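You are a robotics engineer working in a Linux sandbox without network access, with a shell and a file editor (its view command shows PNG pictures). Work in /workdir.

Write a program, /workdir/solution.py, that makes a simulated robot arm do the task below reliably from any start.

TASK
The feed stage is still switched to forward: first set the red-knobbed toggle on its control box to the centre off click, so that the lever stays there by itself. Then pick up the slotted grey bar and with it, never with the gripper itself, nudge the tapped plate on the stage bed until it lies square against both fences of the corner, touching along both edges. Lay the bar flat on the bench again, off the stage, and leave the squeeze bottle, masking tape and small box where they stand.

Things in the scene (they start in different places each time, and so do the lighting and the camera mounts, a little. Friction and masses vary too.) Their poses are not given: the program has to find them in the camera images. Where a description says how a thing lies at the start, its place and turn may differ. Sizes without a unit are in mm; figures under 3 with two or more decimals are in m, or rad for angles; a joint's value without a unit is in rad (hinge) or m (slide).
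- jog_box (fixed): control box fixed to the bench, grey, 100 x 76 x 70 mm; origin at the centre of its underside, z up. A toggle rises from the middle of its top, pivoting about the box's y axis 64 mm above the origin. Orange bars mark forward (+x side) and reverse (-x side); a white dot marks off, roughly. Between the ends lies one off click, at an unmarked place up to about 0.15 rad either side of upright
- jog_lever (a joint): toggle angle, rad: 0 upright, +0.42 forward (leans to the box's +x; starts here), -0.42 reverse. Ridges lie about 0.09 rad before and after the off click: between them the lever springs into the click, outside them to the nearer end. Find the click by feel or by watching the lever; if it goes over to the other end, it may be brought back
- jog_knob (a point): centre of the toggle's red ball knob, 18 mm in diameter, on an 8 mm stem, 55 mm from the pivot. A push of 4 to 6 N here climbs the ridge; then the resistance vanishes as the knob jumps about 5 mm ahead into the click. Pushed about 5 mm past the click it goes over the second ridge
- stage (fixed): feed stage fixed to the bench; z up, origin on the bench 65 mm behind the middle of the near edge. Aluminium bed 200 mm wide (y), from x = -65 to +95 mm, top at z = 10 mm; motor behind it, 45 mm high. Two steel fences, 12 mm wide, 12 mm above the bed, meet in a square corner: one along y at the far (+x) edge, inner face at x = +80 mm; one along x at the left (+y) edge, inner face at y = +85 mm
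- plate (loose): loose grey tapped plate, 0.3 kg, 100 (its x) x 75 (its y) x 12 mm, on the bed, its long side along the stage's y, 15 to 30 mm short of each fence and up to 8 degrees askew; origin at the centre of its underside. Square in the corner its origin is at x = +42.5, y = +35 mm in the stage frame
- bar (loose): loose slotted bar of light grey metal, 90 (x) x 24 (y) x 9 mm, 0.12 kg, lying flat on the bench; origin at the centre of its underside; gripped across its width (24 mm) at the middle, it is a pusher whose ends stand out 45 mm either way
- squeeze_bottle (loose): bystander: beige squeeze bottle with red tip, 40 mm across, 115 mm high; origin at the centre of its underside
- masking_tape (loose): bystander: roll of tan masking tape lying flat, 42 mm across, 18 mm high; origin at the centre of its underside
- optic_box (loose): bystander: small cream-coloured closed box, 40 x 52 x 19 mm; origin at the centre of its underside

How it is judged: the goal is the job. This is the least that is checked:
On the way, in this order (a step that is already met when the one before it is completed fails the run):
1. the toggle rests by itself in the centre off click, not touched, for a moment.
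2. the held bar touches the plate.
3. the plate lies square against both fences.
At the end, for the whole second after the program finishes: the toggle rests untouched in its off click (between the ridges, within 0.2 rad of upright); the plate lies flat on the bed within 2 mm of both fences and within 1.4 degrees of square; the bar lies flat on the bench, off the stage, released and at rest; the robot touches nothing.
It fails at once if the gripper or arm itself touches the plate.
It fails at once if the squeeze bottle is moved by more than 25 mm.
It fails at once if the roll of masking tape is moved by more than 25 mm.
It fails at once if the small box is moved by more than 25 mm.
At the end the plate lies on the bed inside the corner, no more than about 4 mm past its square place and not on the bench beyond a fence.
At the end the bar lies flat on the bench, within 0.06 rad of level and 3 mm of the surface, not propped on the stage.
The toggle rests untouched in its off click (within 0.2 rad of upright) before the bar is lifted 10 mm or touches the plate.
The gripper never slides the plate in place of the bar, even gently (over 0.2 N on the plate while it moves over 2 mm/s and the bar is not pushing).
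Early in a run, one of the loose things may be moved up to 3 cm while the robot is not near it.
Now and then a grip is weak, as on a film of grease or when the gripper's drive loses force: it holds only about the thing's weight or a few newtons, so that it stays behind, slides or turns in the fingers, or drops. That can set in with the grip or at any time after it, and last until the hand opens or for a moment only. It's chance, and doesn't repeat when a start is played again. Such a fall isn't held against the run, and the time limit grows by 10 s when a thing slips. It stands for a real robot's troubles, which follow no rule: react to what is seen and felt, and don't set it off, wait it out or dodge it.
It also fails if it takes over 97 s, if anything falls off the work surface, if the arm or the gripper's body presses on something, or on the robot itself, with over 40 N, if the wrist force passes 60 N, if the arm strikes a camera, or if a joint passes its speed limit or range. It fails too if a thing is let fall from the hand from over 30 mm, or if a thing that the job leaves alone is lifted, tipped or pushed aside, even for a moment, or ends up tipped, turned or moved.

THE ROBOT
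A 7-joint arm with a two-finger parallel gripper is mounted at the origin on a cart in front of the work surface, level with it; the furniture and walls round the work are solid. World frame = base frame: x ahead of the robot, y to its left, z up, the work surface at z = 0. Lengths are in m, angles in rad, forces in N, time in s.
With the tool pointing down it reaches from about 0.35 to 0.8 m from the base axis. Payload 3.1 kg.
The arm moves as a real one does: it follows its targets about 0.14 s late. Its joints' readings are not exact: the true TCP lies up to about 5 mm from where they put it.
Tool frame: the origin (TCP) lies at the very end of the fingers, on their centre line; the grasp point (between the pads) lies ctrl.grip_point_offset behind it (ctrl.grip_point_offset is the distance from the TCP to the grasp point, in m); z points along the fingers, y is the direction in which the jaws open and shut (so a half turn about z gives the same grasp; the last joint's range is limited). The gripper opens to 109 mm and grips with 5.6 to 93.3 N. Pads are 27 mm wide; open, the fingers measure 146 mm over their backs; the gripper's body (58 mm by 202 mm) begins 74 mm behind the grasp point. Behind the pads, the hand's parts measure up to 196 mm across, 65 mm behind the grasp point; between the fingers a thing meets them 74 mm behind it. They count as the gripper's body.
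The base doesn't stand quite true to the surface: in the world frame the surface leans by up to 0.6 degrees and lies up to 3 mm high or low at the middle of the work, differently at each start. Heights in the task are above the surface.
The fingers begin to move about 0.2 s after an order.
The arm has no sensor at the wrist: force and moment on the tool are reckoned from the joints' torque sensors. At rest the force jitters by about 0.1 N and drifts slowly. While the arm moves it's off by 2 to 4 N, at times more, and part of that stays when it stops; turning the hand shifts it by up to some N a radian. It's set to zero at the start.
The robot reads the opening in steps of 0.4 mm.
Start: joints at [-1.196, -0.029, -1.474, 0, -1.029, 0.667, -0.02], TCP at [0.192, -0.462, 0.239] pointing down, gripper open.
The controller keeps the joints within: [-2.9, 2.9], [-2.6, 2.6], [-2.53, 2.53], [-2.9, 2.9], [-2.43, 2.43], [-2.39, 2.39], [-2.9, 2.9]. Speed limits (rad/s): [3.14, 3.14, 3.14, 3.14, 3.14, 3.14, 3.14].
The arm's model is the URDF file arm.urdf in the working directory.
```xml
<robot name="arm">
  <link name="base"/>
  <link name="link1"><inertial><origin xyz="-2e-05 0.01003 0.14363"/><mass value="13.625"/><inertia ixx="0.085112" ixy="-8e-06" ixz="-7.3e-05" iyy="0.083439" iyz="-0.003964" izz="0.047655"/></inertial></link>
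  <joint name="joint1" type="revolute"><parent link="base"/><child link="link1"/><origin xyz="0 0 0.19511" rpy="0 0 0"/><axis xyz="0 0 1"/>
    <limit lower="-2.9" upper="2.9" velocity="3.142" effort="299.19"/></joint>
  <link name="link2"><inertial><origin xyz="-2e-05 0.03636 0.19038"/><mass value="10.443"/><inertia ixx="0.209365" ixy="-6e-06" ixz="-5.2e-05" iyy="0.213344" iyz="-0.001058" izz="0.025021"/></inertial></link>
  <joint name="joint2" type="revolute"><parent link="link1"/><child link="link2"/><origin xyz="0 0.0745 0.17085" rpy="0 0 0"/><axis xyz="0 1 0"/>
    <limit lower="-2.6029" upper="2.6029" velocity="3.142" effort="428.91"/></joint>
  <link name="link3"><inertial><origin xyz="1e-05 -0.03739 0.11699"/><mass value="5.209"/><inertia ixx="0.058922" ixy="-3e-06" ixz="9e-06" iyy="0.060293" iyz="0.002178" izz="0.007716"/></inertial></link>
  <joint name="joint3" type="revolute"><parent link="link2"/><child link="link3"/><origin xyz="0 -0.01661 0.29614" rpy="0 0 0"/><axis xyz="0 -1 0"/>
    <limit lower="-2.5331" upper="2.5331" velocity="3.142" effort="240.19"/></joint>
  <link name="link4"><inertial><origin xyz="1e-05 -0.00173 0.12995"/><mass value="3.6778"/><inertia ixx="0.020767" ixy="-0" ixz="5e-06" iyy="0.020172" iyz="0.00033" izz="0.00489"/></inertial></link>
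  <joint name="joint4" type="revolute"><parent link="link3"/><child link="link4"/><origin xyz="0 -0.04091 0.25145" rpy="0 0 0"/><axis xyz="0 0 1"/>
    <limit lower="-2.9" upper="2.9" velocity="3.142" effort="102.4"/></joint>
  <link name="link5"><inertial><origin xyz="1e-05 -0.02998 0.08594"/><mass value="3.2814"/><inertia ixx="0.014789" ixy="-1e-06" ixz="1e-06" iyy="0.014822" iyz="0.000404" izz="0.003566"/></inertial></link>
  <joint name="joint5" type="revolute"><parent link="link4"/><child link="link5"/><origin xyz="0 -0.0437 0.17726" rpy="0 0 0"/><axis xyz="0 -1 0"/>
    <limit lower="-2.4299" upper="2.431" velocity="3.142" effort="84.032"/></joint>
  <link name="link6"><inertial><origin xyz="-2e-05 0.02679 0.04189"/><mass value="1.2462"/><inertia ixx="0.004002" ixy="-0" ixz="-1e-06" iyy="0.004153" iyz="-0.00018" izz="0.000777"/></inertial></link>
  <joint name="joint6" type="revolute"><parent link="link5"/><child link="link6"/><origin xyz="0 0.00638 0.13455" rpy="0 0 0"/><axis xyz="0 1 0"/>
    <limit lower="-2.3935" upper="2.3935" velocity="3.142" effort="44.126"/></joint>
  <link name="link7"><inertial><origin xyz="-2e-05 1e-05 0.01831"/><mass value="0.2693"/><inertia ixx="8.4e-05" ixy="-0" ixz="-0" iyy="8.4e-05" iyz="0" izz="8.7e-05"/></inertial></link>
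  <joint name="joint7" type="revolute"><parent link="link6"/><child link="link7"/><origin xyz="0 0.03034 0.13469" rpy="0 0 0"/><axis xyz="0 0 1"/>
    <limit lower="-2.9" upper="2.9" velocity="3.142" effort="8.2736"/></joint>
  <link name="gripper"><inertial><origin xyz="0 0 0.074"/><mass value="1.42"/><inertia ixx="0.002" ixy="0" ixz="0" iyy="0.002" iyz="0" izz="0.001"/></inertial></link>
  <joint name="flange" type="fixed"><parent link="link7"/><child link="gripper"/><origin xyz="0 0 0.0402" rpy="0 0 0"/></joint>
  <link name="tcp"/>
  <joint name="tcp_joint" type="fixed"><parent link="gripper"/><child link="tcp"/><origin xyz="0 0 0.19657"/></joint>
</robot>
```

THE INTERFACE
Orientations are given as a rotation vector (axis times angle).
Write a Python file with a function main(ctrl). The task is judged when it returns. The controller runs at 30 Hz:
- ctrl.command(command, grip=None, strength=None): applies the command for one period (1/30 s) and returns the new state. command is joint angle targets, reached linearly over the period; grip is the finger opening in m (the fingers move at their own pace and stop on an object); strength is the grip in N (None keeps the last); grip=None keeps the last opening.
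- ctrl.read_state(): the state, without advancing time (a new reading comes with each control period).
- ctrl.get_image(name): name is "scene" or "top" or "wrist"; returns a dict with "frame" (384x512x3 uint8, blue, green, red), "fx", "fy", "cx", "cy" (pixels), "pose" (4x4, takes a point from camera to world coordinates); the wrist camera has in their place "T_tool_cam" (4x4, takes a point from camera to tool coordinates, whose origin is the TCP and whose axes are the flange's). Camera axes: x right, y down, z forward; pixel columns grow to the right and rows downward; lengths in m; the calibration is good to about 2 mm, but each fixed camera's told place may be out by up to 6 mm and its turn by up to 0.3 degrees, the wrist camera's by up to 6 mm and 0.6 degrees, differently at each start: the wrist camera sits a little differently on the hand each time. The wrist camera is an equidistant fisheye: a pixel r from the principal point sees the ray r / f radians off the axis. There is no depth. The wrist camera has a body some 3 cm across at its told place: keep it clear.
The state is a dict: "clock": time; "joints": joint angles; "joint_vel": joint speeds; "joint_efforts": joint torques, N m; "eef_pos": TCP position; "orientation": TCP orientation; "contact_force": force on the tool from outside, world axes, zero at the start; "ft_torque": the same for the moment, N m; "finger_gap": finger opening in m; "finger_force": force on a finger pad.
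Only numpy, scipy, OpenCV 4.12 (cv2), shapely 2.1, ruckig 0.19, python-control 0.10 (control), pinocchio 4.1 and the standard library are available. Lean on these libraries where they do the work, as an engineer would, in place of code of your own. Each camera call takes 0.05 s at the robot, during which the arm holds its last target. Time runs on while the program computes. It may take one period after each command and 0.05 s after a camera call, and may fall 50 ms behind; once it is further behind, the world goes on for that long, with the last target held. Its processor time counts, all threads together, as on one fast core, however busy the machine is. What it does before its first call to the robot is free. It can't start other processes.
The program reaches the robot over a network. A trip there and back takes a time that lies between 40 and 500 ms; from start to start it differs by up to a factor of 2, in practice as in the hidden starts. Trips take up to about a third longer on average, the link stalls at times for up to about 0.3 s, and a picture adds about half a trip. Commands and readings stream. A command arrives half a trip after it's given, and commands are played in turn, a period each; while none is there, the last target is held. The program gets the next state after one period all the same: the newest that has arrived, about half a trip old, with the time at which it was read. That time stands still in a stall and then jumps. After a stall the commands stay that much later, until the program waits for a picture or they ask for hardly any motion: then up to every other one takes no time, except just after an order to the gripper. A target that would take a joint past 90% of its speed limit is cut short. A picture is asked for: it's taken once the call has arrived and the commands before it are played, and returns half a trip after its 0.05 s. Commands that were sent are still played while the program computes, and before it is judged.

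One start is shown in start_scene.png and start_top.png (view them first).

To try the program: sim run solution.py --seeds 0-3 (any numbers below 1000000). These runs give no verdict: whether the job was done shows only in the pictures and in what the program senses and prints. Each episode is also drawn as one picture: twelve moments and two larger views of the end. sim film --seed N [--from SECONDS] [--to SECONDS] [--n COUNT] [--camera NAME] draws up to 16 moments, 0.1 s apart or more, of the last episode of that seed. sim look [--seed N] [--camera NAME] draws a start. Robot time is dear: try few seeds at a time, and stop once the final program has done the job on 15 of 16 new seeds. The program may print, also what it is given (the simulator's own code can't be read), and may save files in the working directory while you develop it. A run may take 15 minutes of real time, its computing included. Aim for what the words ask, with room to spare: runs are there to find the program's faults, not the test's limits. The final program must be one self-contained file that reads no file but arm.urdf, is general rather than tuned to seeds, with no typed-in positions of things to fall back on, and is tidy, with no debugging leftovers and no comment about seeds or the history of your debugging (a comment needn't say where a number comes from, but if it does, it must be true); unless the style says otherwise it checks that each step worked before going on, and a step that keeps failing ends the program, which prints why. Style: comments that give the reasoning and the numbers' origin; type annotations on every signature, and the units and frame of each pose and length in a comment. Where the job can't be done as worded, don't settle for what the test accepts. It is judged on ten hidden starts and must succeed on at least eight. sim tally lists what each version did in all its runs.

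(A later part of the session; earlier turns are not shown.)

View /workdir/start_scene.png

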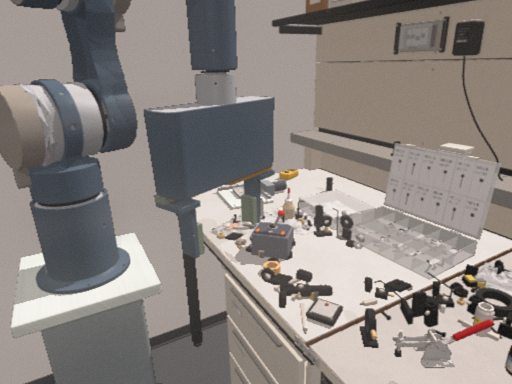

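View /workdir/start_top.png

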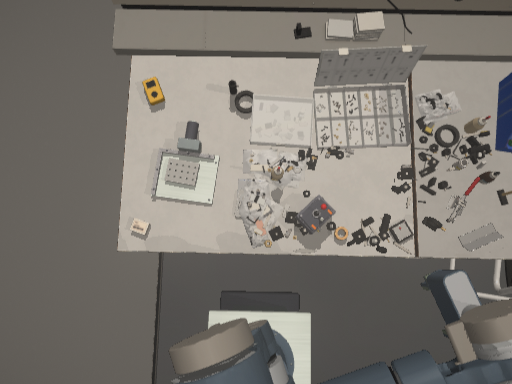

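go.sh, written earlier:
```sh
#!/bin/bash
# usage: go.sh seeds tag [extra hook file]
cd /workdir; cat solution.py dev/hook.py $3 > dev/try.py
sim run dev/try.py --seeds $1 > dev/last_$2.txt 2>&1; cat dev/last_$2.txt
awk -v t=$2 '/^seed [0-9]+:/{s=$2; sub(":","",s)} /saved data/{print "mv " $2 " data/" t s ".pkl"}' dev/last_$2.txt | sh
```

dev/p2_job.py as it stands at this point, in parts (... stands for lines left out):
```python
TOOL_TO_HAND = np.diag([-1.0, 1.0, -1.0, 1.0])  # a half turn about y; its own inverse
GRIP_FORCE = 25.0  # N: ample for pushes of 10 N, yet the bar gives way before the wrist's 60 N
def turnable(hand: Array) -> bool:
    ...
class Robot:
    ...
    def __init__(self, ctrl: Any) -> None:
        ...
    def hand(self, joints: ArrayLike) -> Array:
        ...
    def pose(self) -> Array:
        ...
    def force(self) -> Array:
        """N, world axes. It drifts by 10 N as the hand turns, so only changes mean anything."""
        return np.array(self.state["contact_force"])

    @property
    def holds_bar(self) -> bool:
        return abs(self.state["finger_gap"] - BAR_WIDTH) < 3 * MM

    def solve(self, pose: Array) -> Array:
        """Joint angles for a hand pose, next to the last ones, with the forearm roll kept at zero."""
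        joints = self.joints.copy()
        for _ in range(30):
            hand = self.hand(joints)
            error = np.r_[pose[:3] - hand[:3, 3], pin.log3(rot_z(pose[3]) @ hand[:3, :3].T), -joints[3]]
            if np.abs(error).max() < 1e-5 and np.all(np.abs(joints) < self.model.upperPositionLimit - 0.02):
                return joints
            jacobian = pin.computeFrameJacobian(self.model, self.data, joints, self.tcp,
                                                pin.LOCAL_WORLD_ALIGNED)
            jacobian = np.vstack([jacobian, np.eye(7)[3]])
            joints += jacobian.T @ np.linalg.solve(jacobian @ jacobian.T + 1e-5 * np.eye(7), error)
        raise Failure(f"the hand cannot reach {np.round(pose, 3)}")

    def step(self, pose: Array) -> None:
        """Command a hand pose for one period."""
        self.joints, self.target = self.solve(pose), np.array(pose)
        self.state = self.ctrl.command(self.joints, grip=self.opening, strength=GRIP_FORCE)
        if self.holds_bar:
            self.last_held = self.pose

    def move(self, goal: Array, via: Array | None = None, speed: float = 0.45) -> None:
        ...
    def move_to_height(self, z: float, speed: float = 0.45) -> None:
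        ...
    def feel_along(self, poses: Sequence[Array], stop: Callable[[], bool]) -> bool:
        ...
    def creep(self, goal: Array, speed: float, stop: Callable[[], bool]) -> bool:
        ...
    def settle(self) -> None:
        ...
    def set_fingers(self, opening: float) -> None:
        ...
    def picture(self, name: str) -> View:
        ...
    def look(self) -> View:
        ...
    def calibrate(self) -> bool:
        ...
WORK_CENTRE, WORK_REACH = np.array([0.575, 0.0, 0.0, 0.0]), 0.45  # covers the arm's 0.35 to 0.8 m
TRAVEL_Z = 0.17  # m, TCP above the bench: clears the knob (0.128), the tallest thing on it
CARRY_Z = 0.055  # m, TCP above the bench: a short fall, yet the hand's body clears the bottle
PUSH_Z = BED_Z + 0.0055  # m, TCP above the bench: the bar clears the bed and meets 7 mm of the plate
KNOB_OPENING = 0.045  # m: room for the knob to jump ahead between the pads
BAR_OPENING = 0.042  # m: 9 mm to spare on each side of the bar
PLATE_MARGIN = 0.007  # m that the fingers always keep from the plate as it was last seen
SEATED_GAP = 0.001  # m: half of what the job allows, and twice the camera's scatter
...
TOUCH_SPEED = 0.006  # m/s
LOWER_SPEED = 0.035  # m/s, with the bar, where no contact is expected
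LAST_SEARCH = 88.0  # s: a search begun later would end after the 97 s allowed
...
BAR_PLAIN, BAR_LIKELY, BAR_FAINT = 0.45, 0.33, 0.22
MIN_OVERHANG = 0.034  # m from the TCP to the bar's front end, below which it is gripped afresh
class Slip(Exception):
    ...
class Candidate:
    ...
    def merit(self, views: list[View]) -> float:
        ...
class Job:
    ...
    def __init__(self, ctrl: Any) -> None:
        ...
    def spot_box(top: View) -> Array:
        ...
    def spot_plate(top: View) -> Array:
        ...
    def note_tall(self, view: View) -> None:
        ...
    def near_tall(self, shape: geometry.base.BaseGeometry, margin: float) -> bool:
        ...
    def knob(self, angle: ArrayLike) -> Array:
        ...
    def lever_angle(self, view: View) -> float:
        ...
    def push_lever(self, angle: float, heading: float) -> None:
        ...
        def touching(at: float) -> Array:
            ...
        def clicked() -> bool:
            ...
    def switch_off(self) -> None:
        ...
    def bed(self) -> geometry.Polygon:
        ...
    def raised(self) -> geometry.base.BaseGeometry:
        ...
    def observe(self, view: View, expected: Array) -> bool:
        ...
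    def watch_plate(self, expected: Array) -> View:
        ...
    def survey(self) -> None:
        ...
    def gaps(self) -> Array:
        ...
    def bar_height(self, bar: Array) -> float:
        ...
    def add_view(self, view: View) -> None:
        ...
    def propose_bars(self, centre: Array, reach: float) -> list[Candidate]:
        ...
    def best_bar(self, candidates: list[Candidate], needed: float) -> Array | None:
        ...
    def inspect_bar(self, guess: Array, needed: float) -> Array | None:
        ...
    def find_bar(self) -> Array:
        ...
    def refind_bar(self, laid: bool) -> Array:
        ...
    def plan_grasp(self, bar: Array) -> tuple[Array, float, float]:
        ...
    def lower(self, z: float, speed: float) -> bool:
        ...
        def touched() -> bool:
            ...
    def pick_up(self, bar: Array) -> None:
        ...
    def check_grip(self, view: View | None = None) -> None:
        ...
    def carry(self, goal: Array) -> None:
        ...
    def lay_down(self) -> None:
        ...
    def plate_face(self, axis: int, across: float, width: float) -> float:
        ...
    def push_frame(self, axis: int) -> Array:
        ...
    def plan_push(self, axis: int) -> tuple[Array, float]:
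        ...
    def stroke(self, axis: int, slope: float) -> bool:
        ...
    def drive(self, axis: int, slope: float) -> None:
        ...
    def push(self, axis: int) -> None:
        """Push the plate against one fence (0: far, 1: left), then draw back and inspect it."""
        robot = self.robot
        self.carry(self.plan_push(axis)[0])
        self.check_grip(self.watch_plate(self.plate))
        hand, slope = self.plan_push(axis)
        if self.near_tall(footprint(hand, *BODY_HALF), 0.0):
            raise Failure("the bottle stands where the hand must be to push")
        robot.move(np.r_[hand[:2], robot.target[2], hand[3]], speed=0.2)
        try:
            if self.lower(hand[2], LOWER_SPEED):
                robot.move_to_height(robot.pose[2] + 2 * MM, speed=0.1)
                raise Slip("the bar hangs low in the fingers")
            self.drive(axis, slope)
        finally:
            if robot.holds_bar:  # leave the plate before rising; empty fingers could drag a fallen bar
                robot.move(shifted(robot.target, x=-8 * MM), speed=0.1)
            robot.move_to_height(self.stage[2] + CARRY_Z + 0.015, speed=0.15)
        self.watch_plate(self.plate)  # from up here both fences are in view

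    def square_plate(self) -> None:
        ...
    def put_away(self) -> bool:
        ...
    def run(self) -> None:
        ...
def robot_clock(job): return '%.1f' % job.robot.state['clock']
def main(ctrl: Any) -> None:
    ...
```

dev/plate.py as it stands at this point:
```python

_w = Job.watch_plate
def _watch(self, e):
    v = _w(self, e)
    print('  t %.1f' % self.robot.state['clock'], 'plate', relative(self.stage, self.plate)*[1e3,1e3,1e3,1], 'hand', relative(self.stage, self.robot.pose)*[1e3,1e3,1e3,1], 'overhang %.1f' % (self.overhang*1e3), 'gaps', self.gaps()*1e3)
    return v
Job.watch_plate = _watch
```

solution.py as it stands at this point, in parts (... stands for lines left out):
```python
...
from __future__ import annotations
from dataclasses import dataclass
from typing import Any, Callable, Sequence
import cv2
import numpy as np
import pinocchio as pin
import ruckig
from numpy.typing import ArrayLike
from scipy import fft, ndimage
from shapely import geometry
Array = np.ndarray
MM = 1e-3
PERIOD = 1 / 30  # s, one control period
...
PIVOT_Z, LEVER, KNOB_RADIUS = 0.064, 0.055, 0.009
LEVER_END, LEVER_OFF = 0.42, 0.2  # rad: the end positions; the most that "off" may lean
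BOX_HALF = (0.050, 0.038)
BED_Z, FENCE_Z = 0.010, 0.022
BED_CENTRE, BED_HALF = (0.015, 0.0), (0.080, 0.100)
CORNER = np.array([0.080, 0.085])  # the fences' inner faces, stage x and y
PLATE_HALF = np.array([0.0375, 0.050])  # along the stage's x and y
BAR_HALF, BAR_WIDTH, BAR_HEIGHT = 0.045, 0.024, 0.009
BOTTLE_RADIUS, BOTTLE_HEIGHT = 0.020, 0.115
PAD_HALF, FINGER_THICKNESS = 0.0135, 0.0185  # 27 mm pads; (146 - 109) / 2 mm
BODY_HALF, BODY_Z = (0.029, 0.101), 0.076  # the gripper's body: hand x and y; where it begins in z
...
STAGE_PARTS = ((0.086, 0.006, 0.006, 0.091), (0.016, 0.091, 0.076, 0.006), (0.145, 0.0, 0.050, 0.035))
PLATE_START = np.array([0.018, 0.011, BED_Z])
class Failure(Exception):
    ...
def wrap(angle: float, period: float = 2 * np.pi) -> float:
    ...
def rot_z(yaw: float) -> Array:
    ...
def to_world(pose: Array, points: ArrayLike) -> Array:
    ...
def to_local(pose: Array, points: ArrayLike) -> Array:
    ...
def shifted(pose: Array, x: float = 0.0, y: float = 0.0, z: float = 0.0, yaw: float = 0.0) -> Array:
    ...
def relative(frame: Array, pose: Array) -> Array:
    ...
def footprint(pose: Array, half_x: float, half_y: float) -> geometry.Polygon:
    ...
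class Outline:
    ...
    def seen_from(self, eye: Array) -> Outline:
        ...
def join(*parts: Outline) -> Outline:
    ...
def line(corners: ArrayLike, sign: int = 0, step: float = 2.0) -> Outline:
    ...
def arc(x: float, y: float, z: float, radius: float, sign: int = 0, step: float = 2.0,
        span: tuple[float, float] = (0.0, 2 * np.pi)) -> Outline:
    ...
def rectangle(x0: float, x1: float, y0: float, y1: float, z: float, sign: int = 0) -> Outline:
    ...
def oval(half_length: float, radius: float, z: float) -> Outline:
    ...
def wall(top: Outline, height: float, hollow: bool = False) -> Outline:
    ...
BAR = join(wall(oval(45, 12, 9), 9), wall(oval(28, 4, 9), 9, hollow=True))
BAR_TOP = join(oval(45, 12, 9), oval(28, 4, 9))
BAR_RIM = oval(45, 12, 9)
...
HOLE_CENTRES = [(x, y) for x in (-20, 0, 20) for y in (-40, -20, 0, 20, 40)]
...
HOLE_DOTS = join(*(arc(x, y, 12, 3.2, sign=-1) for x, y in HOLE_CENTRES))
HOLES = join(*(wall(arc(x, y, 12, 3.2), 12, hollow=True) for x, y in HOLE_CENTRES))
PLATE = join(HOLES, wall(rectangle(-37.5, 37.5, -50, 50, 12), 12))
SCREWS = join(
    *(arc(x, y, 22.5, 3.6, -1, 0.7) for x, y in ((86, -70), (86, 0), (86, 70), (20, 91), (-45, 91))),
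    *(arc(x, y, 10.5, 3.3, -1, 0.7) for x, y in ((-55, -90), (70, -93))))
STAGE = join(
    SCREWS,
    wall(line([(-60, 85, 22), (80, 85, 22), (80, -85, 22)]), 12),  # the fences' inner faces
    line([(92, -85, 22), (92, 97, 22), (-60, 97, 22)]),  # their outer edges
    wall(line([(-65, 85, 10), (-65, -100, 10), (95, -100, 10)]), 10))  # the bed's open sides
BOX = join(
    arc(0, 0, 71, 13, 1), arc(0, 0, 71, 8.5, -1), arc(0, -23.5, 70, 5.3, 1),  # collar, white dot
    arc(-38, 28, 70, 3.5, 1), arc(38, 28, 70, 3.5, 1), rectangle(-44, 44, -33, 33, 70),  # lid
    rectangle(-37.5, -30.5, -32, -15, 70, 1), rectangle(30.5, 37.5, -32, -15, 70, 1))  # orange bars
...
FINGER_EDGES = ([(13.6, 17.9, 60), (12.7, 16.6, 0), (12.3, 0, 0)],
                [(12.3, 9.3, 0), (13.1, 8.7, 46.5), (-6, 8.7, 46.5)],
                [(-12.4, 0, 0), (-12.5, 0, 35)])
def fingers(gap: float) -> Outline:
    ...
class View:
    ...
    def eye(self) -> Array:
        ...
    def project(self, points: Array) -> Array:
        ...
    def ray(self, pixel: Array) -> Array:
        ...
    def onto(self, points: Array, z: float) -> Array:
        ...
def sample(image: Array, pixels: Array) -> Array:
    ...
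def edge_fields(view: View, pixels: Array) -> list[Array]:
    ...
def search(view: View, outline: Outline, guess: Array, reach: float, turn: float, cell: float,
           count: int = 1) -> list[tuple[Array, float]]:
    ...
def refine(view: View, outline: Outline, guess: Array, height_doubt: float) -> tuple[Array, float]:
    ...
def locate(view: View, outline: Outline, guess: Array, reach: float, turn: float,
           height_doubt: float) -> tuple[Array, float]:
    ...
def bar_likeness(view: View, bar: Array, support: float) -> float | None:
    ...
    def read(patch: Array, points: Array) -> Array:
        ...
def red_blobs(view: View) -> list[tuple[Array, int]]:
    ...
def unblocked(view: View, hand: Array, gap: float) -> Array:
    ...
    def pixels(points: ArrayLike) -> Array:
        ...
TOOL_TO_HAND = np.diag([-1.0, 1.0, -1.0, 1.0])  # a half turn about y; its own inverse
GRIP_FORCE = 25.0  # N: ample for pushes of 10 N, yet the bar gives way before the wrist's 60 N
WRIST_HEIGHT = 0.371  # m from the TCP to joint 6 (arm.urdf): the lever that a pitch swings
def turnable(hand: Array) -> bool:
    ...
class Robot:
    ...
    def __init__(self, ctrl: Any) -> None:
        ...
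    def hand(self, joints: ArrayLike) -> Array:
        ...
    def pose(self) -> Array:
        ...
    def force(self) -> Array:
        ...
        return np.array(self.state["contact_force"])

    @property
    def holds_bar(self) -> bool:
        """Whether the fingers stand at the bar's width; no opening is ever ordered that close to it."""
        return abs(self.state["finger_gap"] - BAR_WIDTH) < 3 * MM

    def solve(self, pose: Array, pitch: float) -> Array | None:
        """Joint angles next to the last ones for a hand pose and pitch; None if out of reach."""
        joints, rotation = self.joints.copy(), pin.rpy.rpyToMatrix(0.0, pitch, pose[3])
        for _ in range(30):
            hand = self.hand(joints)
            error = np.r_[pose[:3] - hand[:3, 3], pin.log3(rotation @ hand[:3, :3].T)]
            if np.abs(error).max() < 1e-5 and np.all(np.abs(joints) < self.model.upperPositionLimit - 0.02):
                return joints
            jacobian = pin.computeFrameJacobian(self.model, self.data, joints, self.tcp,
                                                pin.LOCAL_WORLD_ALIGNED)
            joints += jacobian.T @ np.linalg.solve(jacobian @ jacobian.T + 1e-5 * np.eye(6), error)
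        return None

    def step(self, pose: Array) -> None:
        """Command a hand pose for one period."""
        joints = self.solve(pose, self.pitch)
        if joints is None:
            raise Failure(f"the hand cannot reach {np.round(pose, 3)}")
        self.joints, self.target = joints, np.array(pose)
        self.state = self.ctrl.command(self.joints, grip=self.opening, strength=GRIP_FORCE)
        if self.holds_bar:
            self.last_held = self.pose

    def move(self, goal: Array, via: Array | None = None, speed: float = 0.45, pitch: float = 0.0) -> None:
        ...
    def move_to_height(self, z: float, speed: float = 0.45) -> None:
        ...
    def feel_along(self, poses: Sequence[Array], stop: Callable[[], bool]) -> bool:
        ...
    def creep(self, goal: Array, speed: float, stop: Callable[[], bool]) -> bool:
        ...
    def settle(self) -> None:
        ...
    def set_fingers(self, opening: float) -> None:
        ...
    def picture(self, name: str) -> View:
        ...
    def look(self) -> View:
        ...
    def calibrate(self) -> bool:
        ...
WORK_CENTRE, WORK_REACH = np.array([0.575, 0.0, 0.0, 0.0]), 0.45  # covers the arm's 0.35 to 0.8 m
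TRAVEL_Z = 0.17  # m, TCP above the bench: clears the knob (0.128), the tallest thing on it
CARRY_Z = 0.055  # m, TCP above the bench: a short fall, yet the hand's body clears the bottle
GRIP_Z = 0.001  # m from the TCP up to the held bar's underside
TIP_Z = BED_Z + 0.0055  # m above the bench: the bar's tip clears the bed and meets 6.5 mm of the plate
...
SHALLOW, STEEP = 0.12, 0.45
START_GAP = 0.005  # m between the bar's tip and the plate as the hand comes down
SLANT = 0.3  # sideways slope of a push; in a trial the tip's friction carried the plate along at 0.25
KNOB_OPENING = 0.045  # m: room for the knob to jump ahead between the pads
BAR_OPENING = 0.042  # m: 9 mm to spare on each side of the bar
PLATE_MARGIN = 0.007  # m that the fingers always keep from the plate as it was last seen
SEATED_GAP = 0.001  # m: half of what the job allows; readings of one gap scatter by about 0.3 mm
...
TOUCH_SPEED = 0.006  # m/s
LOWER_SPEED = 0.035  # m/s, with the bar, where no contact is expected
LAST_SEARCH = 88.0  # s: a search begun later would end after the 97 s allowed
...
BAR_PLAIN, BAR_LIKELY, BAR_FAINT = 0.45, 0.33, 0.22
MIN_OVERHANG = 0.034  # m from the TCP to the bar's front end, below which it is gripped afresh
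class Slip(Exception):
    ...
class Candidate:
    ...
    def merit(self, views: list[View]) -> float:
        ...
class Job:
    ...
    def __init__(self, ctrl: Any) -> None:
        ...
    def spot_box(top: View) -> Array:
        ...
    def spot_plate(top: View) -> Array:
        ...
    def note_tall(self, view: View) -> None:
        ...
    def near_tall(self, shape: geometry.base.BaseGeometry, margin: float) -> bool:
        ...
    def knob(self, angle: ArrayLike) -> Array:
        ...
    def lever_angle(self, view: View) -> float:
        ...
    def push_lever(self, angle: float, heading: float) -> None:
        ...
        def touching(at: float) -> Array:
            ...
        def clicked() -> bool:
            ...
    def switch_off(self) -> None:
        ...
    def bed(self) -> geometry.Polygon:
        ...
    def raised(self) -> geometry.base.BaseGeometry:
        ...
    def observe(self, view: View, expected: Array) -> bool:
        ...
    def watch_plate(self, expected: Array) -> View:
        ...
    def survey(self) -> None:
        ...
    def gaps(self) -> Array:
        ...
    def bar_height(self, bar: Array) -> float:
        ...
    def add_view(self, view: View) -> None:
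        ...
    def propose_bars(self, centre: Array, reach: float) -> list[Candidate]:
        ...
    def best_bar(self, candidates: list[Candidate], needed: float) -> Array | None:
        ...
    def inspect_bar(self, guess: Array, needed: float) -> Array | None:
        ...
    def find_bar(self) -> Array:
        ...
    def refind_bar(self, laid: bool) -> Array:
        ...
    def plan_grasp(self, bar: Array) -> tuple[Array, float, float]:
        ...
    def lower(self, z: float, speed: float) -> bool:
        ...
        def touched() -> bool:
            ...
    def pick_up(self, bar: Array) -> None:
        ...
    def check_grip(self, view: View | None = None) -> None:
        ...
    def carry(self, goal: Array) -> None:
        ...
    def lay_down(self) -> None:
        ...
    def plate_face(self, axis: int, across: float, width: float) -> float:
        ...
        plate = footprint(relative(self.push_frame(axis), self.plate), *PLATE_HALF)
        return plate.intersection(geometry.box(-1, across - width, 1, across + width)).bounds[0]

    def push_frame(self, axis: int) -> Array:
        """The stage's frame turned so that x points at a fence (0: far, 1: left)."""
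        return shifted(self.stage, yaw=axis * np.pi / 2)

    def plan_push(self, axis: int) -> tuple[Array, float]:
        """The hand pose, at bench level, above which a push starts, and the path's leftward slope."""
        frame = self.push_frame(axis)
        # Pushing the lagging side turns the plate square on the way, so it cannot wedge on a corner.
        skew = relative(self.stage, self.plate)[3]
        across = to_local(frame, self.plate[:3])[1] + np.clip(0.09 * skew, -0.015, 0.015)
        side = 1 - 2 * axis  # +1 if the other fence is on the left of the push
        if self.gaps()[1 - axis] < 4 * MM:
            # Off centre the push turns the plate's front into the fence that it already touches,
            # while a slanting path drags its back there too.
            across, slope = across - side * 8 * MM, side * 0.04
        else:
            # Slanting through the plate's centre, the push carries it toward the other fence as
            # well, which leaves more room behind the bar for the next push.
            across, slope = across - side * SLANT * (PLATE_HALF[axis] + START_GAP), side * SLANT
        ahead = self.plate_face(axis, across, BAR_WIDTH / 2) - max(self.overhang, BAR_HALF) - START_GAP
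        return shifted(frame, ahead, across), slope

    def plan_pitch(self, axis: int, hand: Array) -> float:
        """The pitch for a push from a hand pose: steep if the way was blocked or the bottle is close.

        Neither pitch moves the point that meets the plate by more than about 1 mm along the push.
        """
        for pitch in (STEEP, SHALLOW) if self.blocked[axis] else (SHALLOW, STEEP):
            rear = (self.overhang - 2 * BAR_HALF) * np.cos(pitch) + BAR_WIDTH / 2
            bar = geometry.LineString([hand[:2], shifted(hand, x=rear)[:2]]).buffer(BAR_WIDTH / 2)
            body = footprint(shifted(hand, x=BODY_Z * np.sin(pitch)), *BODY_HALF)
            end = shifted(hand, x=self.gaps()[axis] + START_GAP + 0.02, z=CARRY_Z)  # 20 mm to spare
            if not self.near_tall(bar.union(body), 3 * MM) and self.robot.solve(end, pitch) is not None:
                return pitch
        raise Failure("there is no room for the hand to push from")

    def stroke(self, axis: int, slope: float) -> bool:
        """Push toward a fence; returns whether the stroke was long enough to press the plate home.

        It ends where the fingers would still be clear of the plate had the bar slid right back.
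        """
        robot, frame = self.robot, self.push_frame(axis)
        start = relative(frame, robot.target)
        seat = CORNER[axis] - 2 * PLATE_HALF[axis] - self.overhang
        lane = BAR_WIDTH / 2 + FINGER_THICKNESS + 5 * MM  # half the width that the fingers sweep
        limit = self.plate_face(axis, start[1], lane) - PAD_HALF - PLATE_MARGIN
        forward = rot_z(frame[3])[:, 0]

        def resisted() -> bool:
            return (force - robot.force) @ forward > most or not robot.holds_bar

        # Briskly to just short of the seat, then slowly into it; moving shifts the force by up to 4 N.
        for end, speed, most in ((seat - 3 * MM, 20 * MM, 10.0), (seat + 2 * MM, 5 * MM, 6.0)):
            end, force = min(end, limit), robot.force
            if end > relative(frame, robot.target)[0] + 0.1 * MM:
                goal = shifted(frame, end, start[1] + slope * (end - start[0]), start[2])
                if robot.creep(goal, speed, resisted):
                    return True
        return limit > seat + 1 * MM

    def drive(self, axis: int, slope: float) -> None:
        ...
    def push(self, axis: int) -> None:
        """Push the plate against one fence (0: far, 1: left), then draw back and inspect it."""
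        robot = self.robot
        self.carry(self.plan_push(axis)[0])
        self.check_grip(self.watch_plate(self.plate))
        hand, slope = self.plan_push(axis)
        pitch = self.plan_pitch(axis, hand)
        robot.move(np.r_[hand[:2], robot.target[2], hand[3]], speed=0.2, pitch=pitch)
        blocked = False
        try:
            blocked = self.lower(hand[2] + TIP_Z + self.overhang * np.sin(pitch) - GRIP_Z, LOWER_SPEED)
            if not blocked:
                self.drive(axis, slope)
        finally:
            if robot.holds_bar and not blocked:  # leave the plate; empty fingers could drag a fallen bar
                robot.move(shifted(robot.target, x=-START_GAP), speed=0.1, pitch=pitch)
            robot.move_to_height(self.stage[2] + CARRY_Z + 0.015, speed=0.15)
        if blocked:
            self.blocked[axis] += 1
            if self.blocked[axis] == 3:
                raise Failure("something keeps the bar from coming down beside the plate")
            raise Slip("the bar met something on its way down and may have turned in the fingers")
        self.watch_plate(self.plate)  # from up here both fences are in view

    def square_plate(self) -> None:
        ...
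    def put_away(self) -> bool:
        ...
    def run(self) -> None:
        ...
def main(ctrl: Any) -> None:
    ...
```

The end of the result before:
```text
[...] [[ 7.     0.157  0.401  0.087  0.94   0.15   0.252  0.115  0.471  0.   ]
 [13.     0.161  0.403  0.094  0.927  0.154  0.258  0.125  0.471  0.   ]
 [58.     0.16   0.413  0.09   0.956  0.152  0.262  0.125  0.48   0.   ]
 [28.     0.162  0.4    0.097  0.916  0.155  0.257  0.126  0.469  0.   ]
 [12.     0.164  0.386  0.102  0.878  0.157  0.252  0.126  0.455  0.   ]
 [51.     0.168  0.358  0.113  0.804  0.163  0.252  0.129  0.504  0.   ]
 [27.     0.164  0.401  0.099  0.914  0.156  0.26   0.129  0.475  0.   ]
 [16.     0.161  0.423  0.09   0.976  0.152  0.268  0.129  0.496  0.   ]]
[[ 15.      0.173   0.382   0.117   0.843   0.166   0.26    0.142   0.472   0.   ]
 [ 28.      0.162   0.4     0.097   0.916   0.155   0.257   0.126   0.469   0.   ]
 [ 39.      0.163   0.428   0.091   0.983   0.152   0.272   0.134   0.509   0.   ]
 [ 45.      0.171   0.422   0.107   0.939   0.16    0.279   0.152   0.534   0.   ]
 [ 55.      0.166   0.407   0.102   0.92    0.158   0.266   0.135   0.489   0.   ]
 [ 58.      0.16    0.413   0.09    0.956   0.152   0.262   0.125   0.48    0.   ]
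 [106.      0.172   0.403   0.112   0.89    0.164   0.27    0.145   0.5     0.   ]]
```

```bash
cd /workdir && python - <<'EOF'
s=open('solution.py').read()
def rep(a,b):
    global s
    assert s.count(a)==1,(s.count(a),a)
    s=s.replace(a,b)
rep('''    def solve(self, pose: Array, pitch: float) -> Array | None:
        """Joint angles next to the last ones for a hand pose and pitch; None if out of reach."""
        joints, rotation = self.joints.copy(), pin.rpy.rpyToMatrix(0.0, pitch, pose[3])
''','''    def solve(self, pose: Array) -> Array:
        """Joint angles, next to the last ones, for a hand pose at the present pitch."""
        joints, rotation = self.joints.copy(), pin.rpy.rpyToMatrix(0.0, self.pitch, pose[3])
''')
rep('''np.eye(6), error)
        return None
''','''np.eye(6), error)
        raise Failure(f"the hand cannot reach {np.round(pose, 3)}")
''')
rep('''        joints = self.solve(pose, self.pitch)
        if joints is None:
            raise Failure(f"the hand cannot reach {np.round(pose, 3)}")
        self.joints, self.target = joints, np.array(pose)
''','''        self.joints, self.target = self.solve(pose), np.array(pose)
''')
rep('''            end = shifted(hand, x=self.gaps()[axis] + START_GAP + 0.02, z=CARRY_Z)  # 20 mm to spare
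            if not self.near_tall(bar.union(body), 3 * MM) and self.robot.solve(end, pitch) is not None:
''','''            if not self.near_tall(bar.union(body), 3 * MM):
''')
open('solution.py','w').write(s)
EOF
cat >> dev/plate.py <<'EOF'
_pp = Job.plan_pitch
def _plan_pitch(self, axis, hand):
    print('  tall', [np.round(to_local(self.stage, np.r_[t, 0])[:2]*1e3) for t in self.tall if np.linalg.norm(t-hand[:2])<.2])
    p = _pp(self, axis, hand); print('  pitch', axis, p); return p
Job.plan_pitch = _plan_pitch
EOF
cat dev/plate.py > dev/tray.py; cat >> dev/tray.py <<'EOF'
_plan = Job.plan_push
def _plan_push(self, axis):
    h, s = _plan(self, axis)
    return shifted(h, x=-0.014*axis), s
Job.plan_push = _plan_push
EOF
dev/go.sh 106 N dev/tray.py; dev/go.sh 15,30 N dev/plate.py; sim tally | tail -4
```

```text
seed 106: ran (72.48 s, 3.25 s of it while the program computed)
  peaks (forces smoothed over 0.04 s; joint_speed as a share of its limit): {'wrist_N': 15.22, 'joint_speed': 0.58}
  printed:
    toggle off at -0.10 rad
      t 25.2 plate [27.1295  6.8782 10.0343 -0.0805] hand [-64.1609 -13.684   53.5876  -0.0003] overhang 45.0 gaps [19.3899 31.1363]
      tall []
      pitch 0 0.12
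      t 31.0 plate [42.2863 10.2154 10.0026  0.0004] hand [-39.1322  -5.6994  18.9196   0.0005] overhang 43.2 gaps [ 0.2355 24.801 ]
      t 33.2 plate [42.3098 10.0178 10.0168 -0.    ] hand [-41.3419  -5.4964  69.926   -0.0001] overhang 43.9 gaps [ 0.192  24.9835]
      t 35.4 plate [41.8394 10.36   10.0319  0.0032] hand [  33.7627 -103.978    56.9078    1.5755] overhang 43.9 gaps [ 0.8227 24.7615]
      tall [array([ -42., -217.])]
      pitch 1 0.12
    the bar met something on its way down and may have turned in the fingers: it will be gripped afresh
      t 54.1 plate [41.8578 10.3571 10.0313  0.0034] hand [  33.1224 -104.0053   54.8787    1.5702] overhang 43.6 gaps [ 0.8106 24.7692]
      tall [array([ -42., -217.])]
      pitch 1 0.45
      t 59.4 plate [42.3487 31.5332 10.0564 -0.    ] hand [ 35.3605 -60.9566  30.2945   1.5719] overhang 43.6 gaps [0.1532 3.4682]
      t 60.9 plate [42.3088 34.954  10.046   0.0007] hand [ 35.4407 -57.0086  30.7694   1.5709] overhang 42.5 gaps [0.2243 0.0708]
      t 63.8 plate [42.324  34.9752  9.9931 -0.0011] hand [ 36.3631 -59.3262  71.3427   1.5683] overhang 42.0 gaps [0.2302 0.0654]
    done: the plate is 0.2 and 0.1 mm from the fences, the bar on the bench
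    saved data/run_9721611651.pkl
seed 106 drawn, picture: /workdir/pics/film_46_106.png
1 run
seed 15: ran (48.13 s, 2.4 s of it while the program computed)
  peaks (forces smoothed over 0.04 s; joint_speed as a share of its limit): {'wrist_N': 10.1, 'joint_speed': 0.54}
  printed:
    toggle off at +0.14 rad
      t 24.8 plate [21.1655  7.0587 10.0157 -0.0459] hand [-68.5609 -11.0294  53.7419   0.0009] overhang 45.0 gaps [23.6304 29.6633]
      tall [array([  22., -137.])]
      pitch 0 0.12
      t 29.5 plate [42.364  11.1502 10.0391 -0.0017] hand [-39.9764  -1.5388  19.3779  -0.0011] overhang 45.0 gaps [ 0.2205 23.9132]
      t 30.2 plate [42.3584 11.1609 10.0448 -0.0022] hand [-39.8796  -1.5198  19.3587  -0.0002] overhang 44.8 gaps [ 0.2529 23.9226]
      t 32.3 plate [42.4989 11.0622 10.0026 -0.0025] hand [-42.4772  -1.0157  70.0164  -0.0004] overhang 44.7 gaps [ 0.1271 24.0323]
      t 37.1 plate [42.024  11.5102 10.0248 -0.0116] hand [ 34.2639 -88.6036  56.7218   1.5703] overhang 44.7 gaps [ 1.0543 23.9235]
      tall [array([  23., -144.])]
    stopped: there is no room for the hand to push from
    saved data/run_9778748520.pkl
seed 30: ran (47.97 s, 1.91 s of it while the program computed)
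  peaks (forces smoothed over 0.04 s; joint_speed as a share of its limit): {'wrist_N': 10.37, 'joint_speed': 0.54}
  printed:
    toggle off at -0.03 rad
      t 22.5 plate [23.8675 17.9594 10.0559 -0.1104] hand [-66.6285  -5.7583  54.5085  -0.0036] overhang 45.0 gaps [24.1418 21.1726]
      tall []
      pitch 0 0.12
      t 27.1 plate [42.2666 20.688  10.0218 -0.001 ] hand [-40.195    3.1669  19.5746   0.0018] overhang 45.0 gaps [ 0.2829 14.3492]
      t 27.8 plate [42.2646 20.7106 10.0503 -0.0011] hand [-40.131    3.1764  19.5389   0.0012] overhang 44.9 gaps [ 0.2903 14.3305]
      t 30.0 plate [42.2084 20.7044 10.0275  0.0001] hand [-43.8129   3.344   69.6096  -0.0005] overhang 44.9 gaps [ 0.2946 14.2979]
      t 32.2 plate [42.577  20.9673 10.0391  0.0061] hand [ 35.0305 -80.2498  55.9921   1.5722] overhang 44.9 gaps [ 0.2265 14.2603]
      tall []
      pitch 1 0.12
      t 36.8 plate [42.5566 35.0184 10.0497  0.001 ] hand [ 34.5351 -59.9569  18.5583   1.5706] overhang 44.9 gaps [-0.0091  0.0172]
      t 38.9 plate [42.7045 35.195  10.0358  0.0031] hand [ 34.8057 -62.6775  70.3864   1.5703] overhang 45.0 gaps [-0.0496 -0.0789]
    done: the plate is -0.0 and -0.1 mm from the fences, the bar on the bench
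    saved data/run_9777779683.pkl
seed 15 drawn, picture: /workdir/pics/film_48_15.png
seed 30 drawn, picture: /workdir/pics/film_48_30.png
2 run
version 19, dev/try.py: 1 runs, on seeds 106; peak wrist force 10 N, highest fall 0 mm, largest shift of a thing to be left alone 0 mm
version 20, dev/try.py: 1 runs, on seeds 106; peak wrist force 15 N, highest fall 0 mm, largest shift of a thing to be left alone 0 mm
version 21, dev/try.py: 2 runs, on seeds 15,30; peak wrist force 10 N, highest fall 0 mm, largest shift of a thing to be left alone 4 mm
The program as it stands hasn't run.
```

```bash
cd /workdir && python - <<'EOF'
s=open('solution.py').read()
def rep(a,b):
    global s
    assert s.count(a)==1,(s.count(a),a)
    s=s.replace(a,b)
a=s.index("    def plan_push("); b=s.index("    def stroke(")
s=s[:a]+'''    def aim(self, axis: int) -> tuple[float, float]:
        """How far (m) left of the plate's centre a push should start, and its path's leftward slope."""
        # Pushing the lagging side turns the plate square on the way, so it cannot wedge on a corner.
        offset = np.clip(0.09 * relative(self.stage, self.plate)[3], -0.015, 0.015)
        side = 1 - 2 * axis  # +1 if the other fence is on the left of the push
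        if self.gaps()[1 - axis] < 4 * MM:
            # Off centre the push turns the plate's front into the fence that it already touches,
            # while a slanting path drags its back there too.
            return offset - side * 8 * MM, side * 0.04
        # Slanting through the plate's centre, the push carries it toward the other fence as well,
        # which leaves more room behind the bar for the next push.
        return offset - side * SLANT * (PLATE_HALF[axis] + START_GAP), side * SLANT

    def plan_push(self, axis: int) -> tuple[Array, float, float]:
        """The hand pose and pitch from which a push starts, and its path's leftward slope.

        The steep pitch lifts the bar's rear over what blocked it before, leans the hand's body away
        from the bottle, and keeps the fingers above the fences when the bar has to step aside.
        Neither pitch moves the point that meets the plate by more than about 1 mm along the push.
        """
        frame, (offset, slope) = self.push_frame(axis), self.aim(axis)
        most = 0.55 * PLATE_HALF[1 - axis]  # further off centre the plate would spin more than slide
        options = [(STEEP, aside * MM) for aside in (0, 8, -8, 16, -16, 24, -24)]
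        for pitch, aside in options if self.blocked[axis] else [(SHALLOW, 0.0)] + options:
            across = to_local(frame, self.plate[:3])[1] + np.clip(offset + aside, -most, most)
            ahead = self.plate_face(axis, across, BAR_WIDTH / 2) - max(self.overhang, BAR_HALF) - START_GAP
            hand = shifted(frame, ahead, across, TIP_Z + self.overhang * np.sin(pitch) - GRIP_Z)
            rear = shifted(hand, x=self.overhang - 2 * BAR_HALF + BAR_WIDTH / 2)
            bar = geometry.LineString([hand[:2], rear[:2]]).buffer(BAR_WIDTH / 2)
            body = footprint(shifted(hand, x=BODY_Z * np.sin(pitch)), *BODY_HALF)
            if not self.near_tall(bar.union(body), 5 * MM):  # the bottle's place is known to about that
                return hand, pitch, slope
        raise Failure("there is no room for the hand to push from")

'''+s[b:]
rep('''        hand, slope = self.plan_push(axis)
        pitch = self.plan_pitch(axis, hand)
''','''        hand, pitch, slope = self.plan_push(axis)
''')
rep("self.lower(hand[2] + TIP_Z + self.overhang * np.sin(pitch) - GRIP_Z, LOWER_SPEED)","self.lower(hand[2], LOWER_SPEED)")
open('solution.py','w').write(s)
EOF
awk 'length>110{print FILENAME": "FNR": "length}' solution.py
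cat > dev/plate.py <<'EOF'

_w = Job.watch_plate
def _watch(self, e):
    v = _w(self, e)
    print('  t %.1f' % self.robot.state['clock'], 'plate', relative(self.stage, self.plate)*[1e3,1e3,1e3,1], 'hand', relative(self.stage, self.robot.pose)*[1e3,1e3,1e3,1], 'pitch', self.robot.pitch, 'overhang %.1f' % (self.overhang*1e3), 'gaps', self.gaps()*1e3, 'tall', [np.round(to_local(self.stage, np.r_[t, 0])[:2]*1e3) for t in self.tall if np.linalg.norm(t-self.stage[:2])<.2])
    return v
Job.watch_plate = _watch
EOF
dev/go.sh 15 O dev/plate.py; sim tally | tail -2
```

```text
seed 15: ran (69.29 s, 3.76 s of it while the program computed)
  peaks (forces smoothed over 0.04 s; joint_speed as a share of its limit): {'wrist_N': 10.23, 'joint_speed': 0.56}
  printed:
    toggle off at +0.14 rad
      t 24.7 plate [21.0443  7.0303 10.0176 -0.0458] hand [-68.6515 -10.8559  53.6833   0.    ] pitch 0.0 overhang 45.0 gaps [23.7437 29.6857] tall [array([  23., -151.])]
      t 30.2 plate [42.381  11.2    10.0518 -0.0012] hand [-41.7657  -1.9641  19.0728  -0.0001] pitch 0.11999999999999995 overhang 45.0 gaps [ 0.1797 23.8455] tall [array([  23., -151.])]
      t 31.5 plate [42.3805 11.2313 10.0521 -0.0017] hand [-41.7761  -1.9606  19.1047  -0.0001] pitch 0.11999999999999995 overhang 46.6 gaps [ 0.2047 23.8326] tall [array([  23., -151.])]
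      t 33.6 plate [42.5725 11.2358  9.9948 -0.001 ] hand [-43.7661  -1.3611  70.0143  -0.0004] pitch 2.6645352591003756e-17 overhang 46.6 gaps [-0.0206 23.803 ] tall [array([  24., -144.])]
      t 38.4 plate [42.024  11.437  10.0077 -0.0062] hand [ 58.4885 -90.2025  56.1293   1.5712] pitch 0.0 overhang 46.6 gaps [ 0.7848 23.7946] tall [array([  23., -144.])]
      t 43.6 plate [39.9997 33.336  10.0537  0.0424] hand [ 58.7303 -61.2734  33.0189   1.5715] pitch 0.45 overhang 46.6 gaps [4.618  3.2523] tall [array([  22., -145.])]
      t 44.5 plate [39.6599 34.1646 10.0604  0.0204] hand [ 57.975  -60.3541  32.9685   1.571 ] pitch 0.45 overhang 45.3 gaps [3.8586 1.5993] tall [array([  23., -145.])]
      t 46.0 plate [39.6156 34.233  10.0648  0.019 ] hand [ 57.8367 -60.2633  33.056    1.5705] pitch 0.45 overhang 44.9 gaps [3.8333 1.4787] tall [array([  23., -145.])]
      t 47.4 plate [39.5721 34.221  10.0644  0.0188] hand [ 57.8086 -60.2595  33.0772   1.5704] pitch 0.45 overhang 44.8 gaps [3.8661 1.4826] tall [array([  23., -145.])]
      t 50.3 plate [39.1589 34.6306 10.018   0.005 ] hand [ 59.6287 -61.3175  70.9758   1.5688] pitch -9.992007221626409e-17 overhang 44.8 gaps [3.5896 0.5558] tall [array([  23., -144.])]
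      t 52.5 plate [39.6218 34.5942 10.043   0.0079] hand [-47.5795  25.9081  55.4671  -0.0007] pitch 2.2186712959340958e-32 overhang 44.8 gaps [3.2749 0.7033] tall [array([  24., -145.])]
      t 57.4 plate [42.2218 34.4486 10.0112 -0.0006] hand [-41.8269  27.2871  18.4393   0.0009] pitch 0.11999999999999995 overhang 44.8 gaps [0.3094 0.5747] tall [array([  23., -144.])]
      t 59.5 plate [42.4309 34.4161 10.022   0.0051] hand [-43.0006  27.7992  70.0999   0.0002] pitch 2.6645352591003756e-17 overhang 46.5 gaps [0.3217 0.7733] tall [array([  24., -144.])]
    done: the plate is 0.3 and 0.8 mm from the fences, the bar on the bench
    saved data/run_9908372728.pkl
seed 15 drawn, picture: /workdir/pics/film_49_15.png
1 run
version 22, dev/try.py: 1 runs, on seeds 15; peak wrist force 10 N, highest fall 0 mm, largest shift of a thing to be left alone 0 mm
The program as it stands hasn't run.
```

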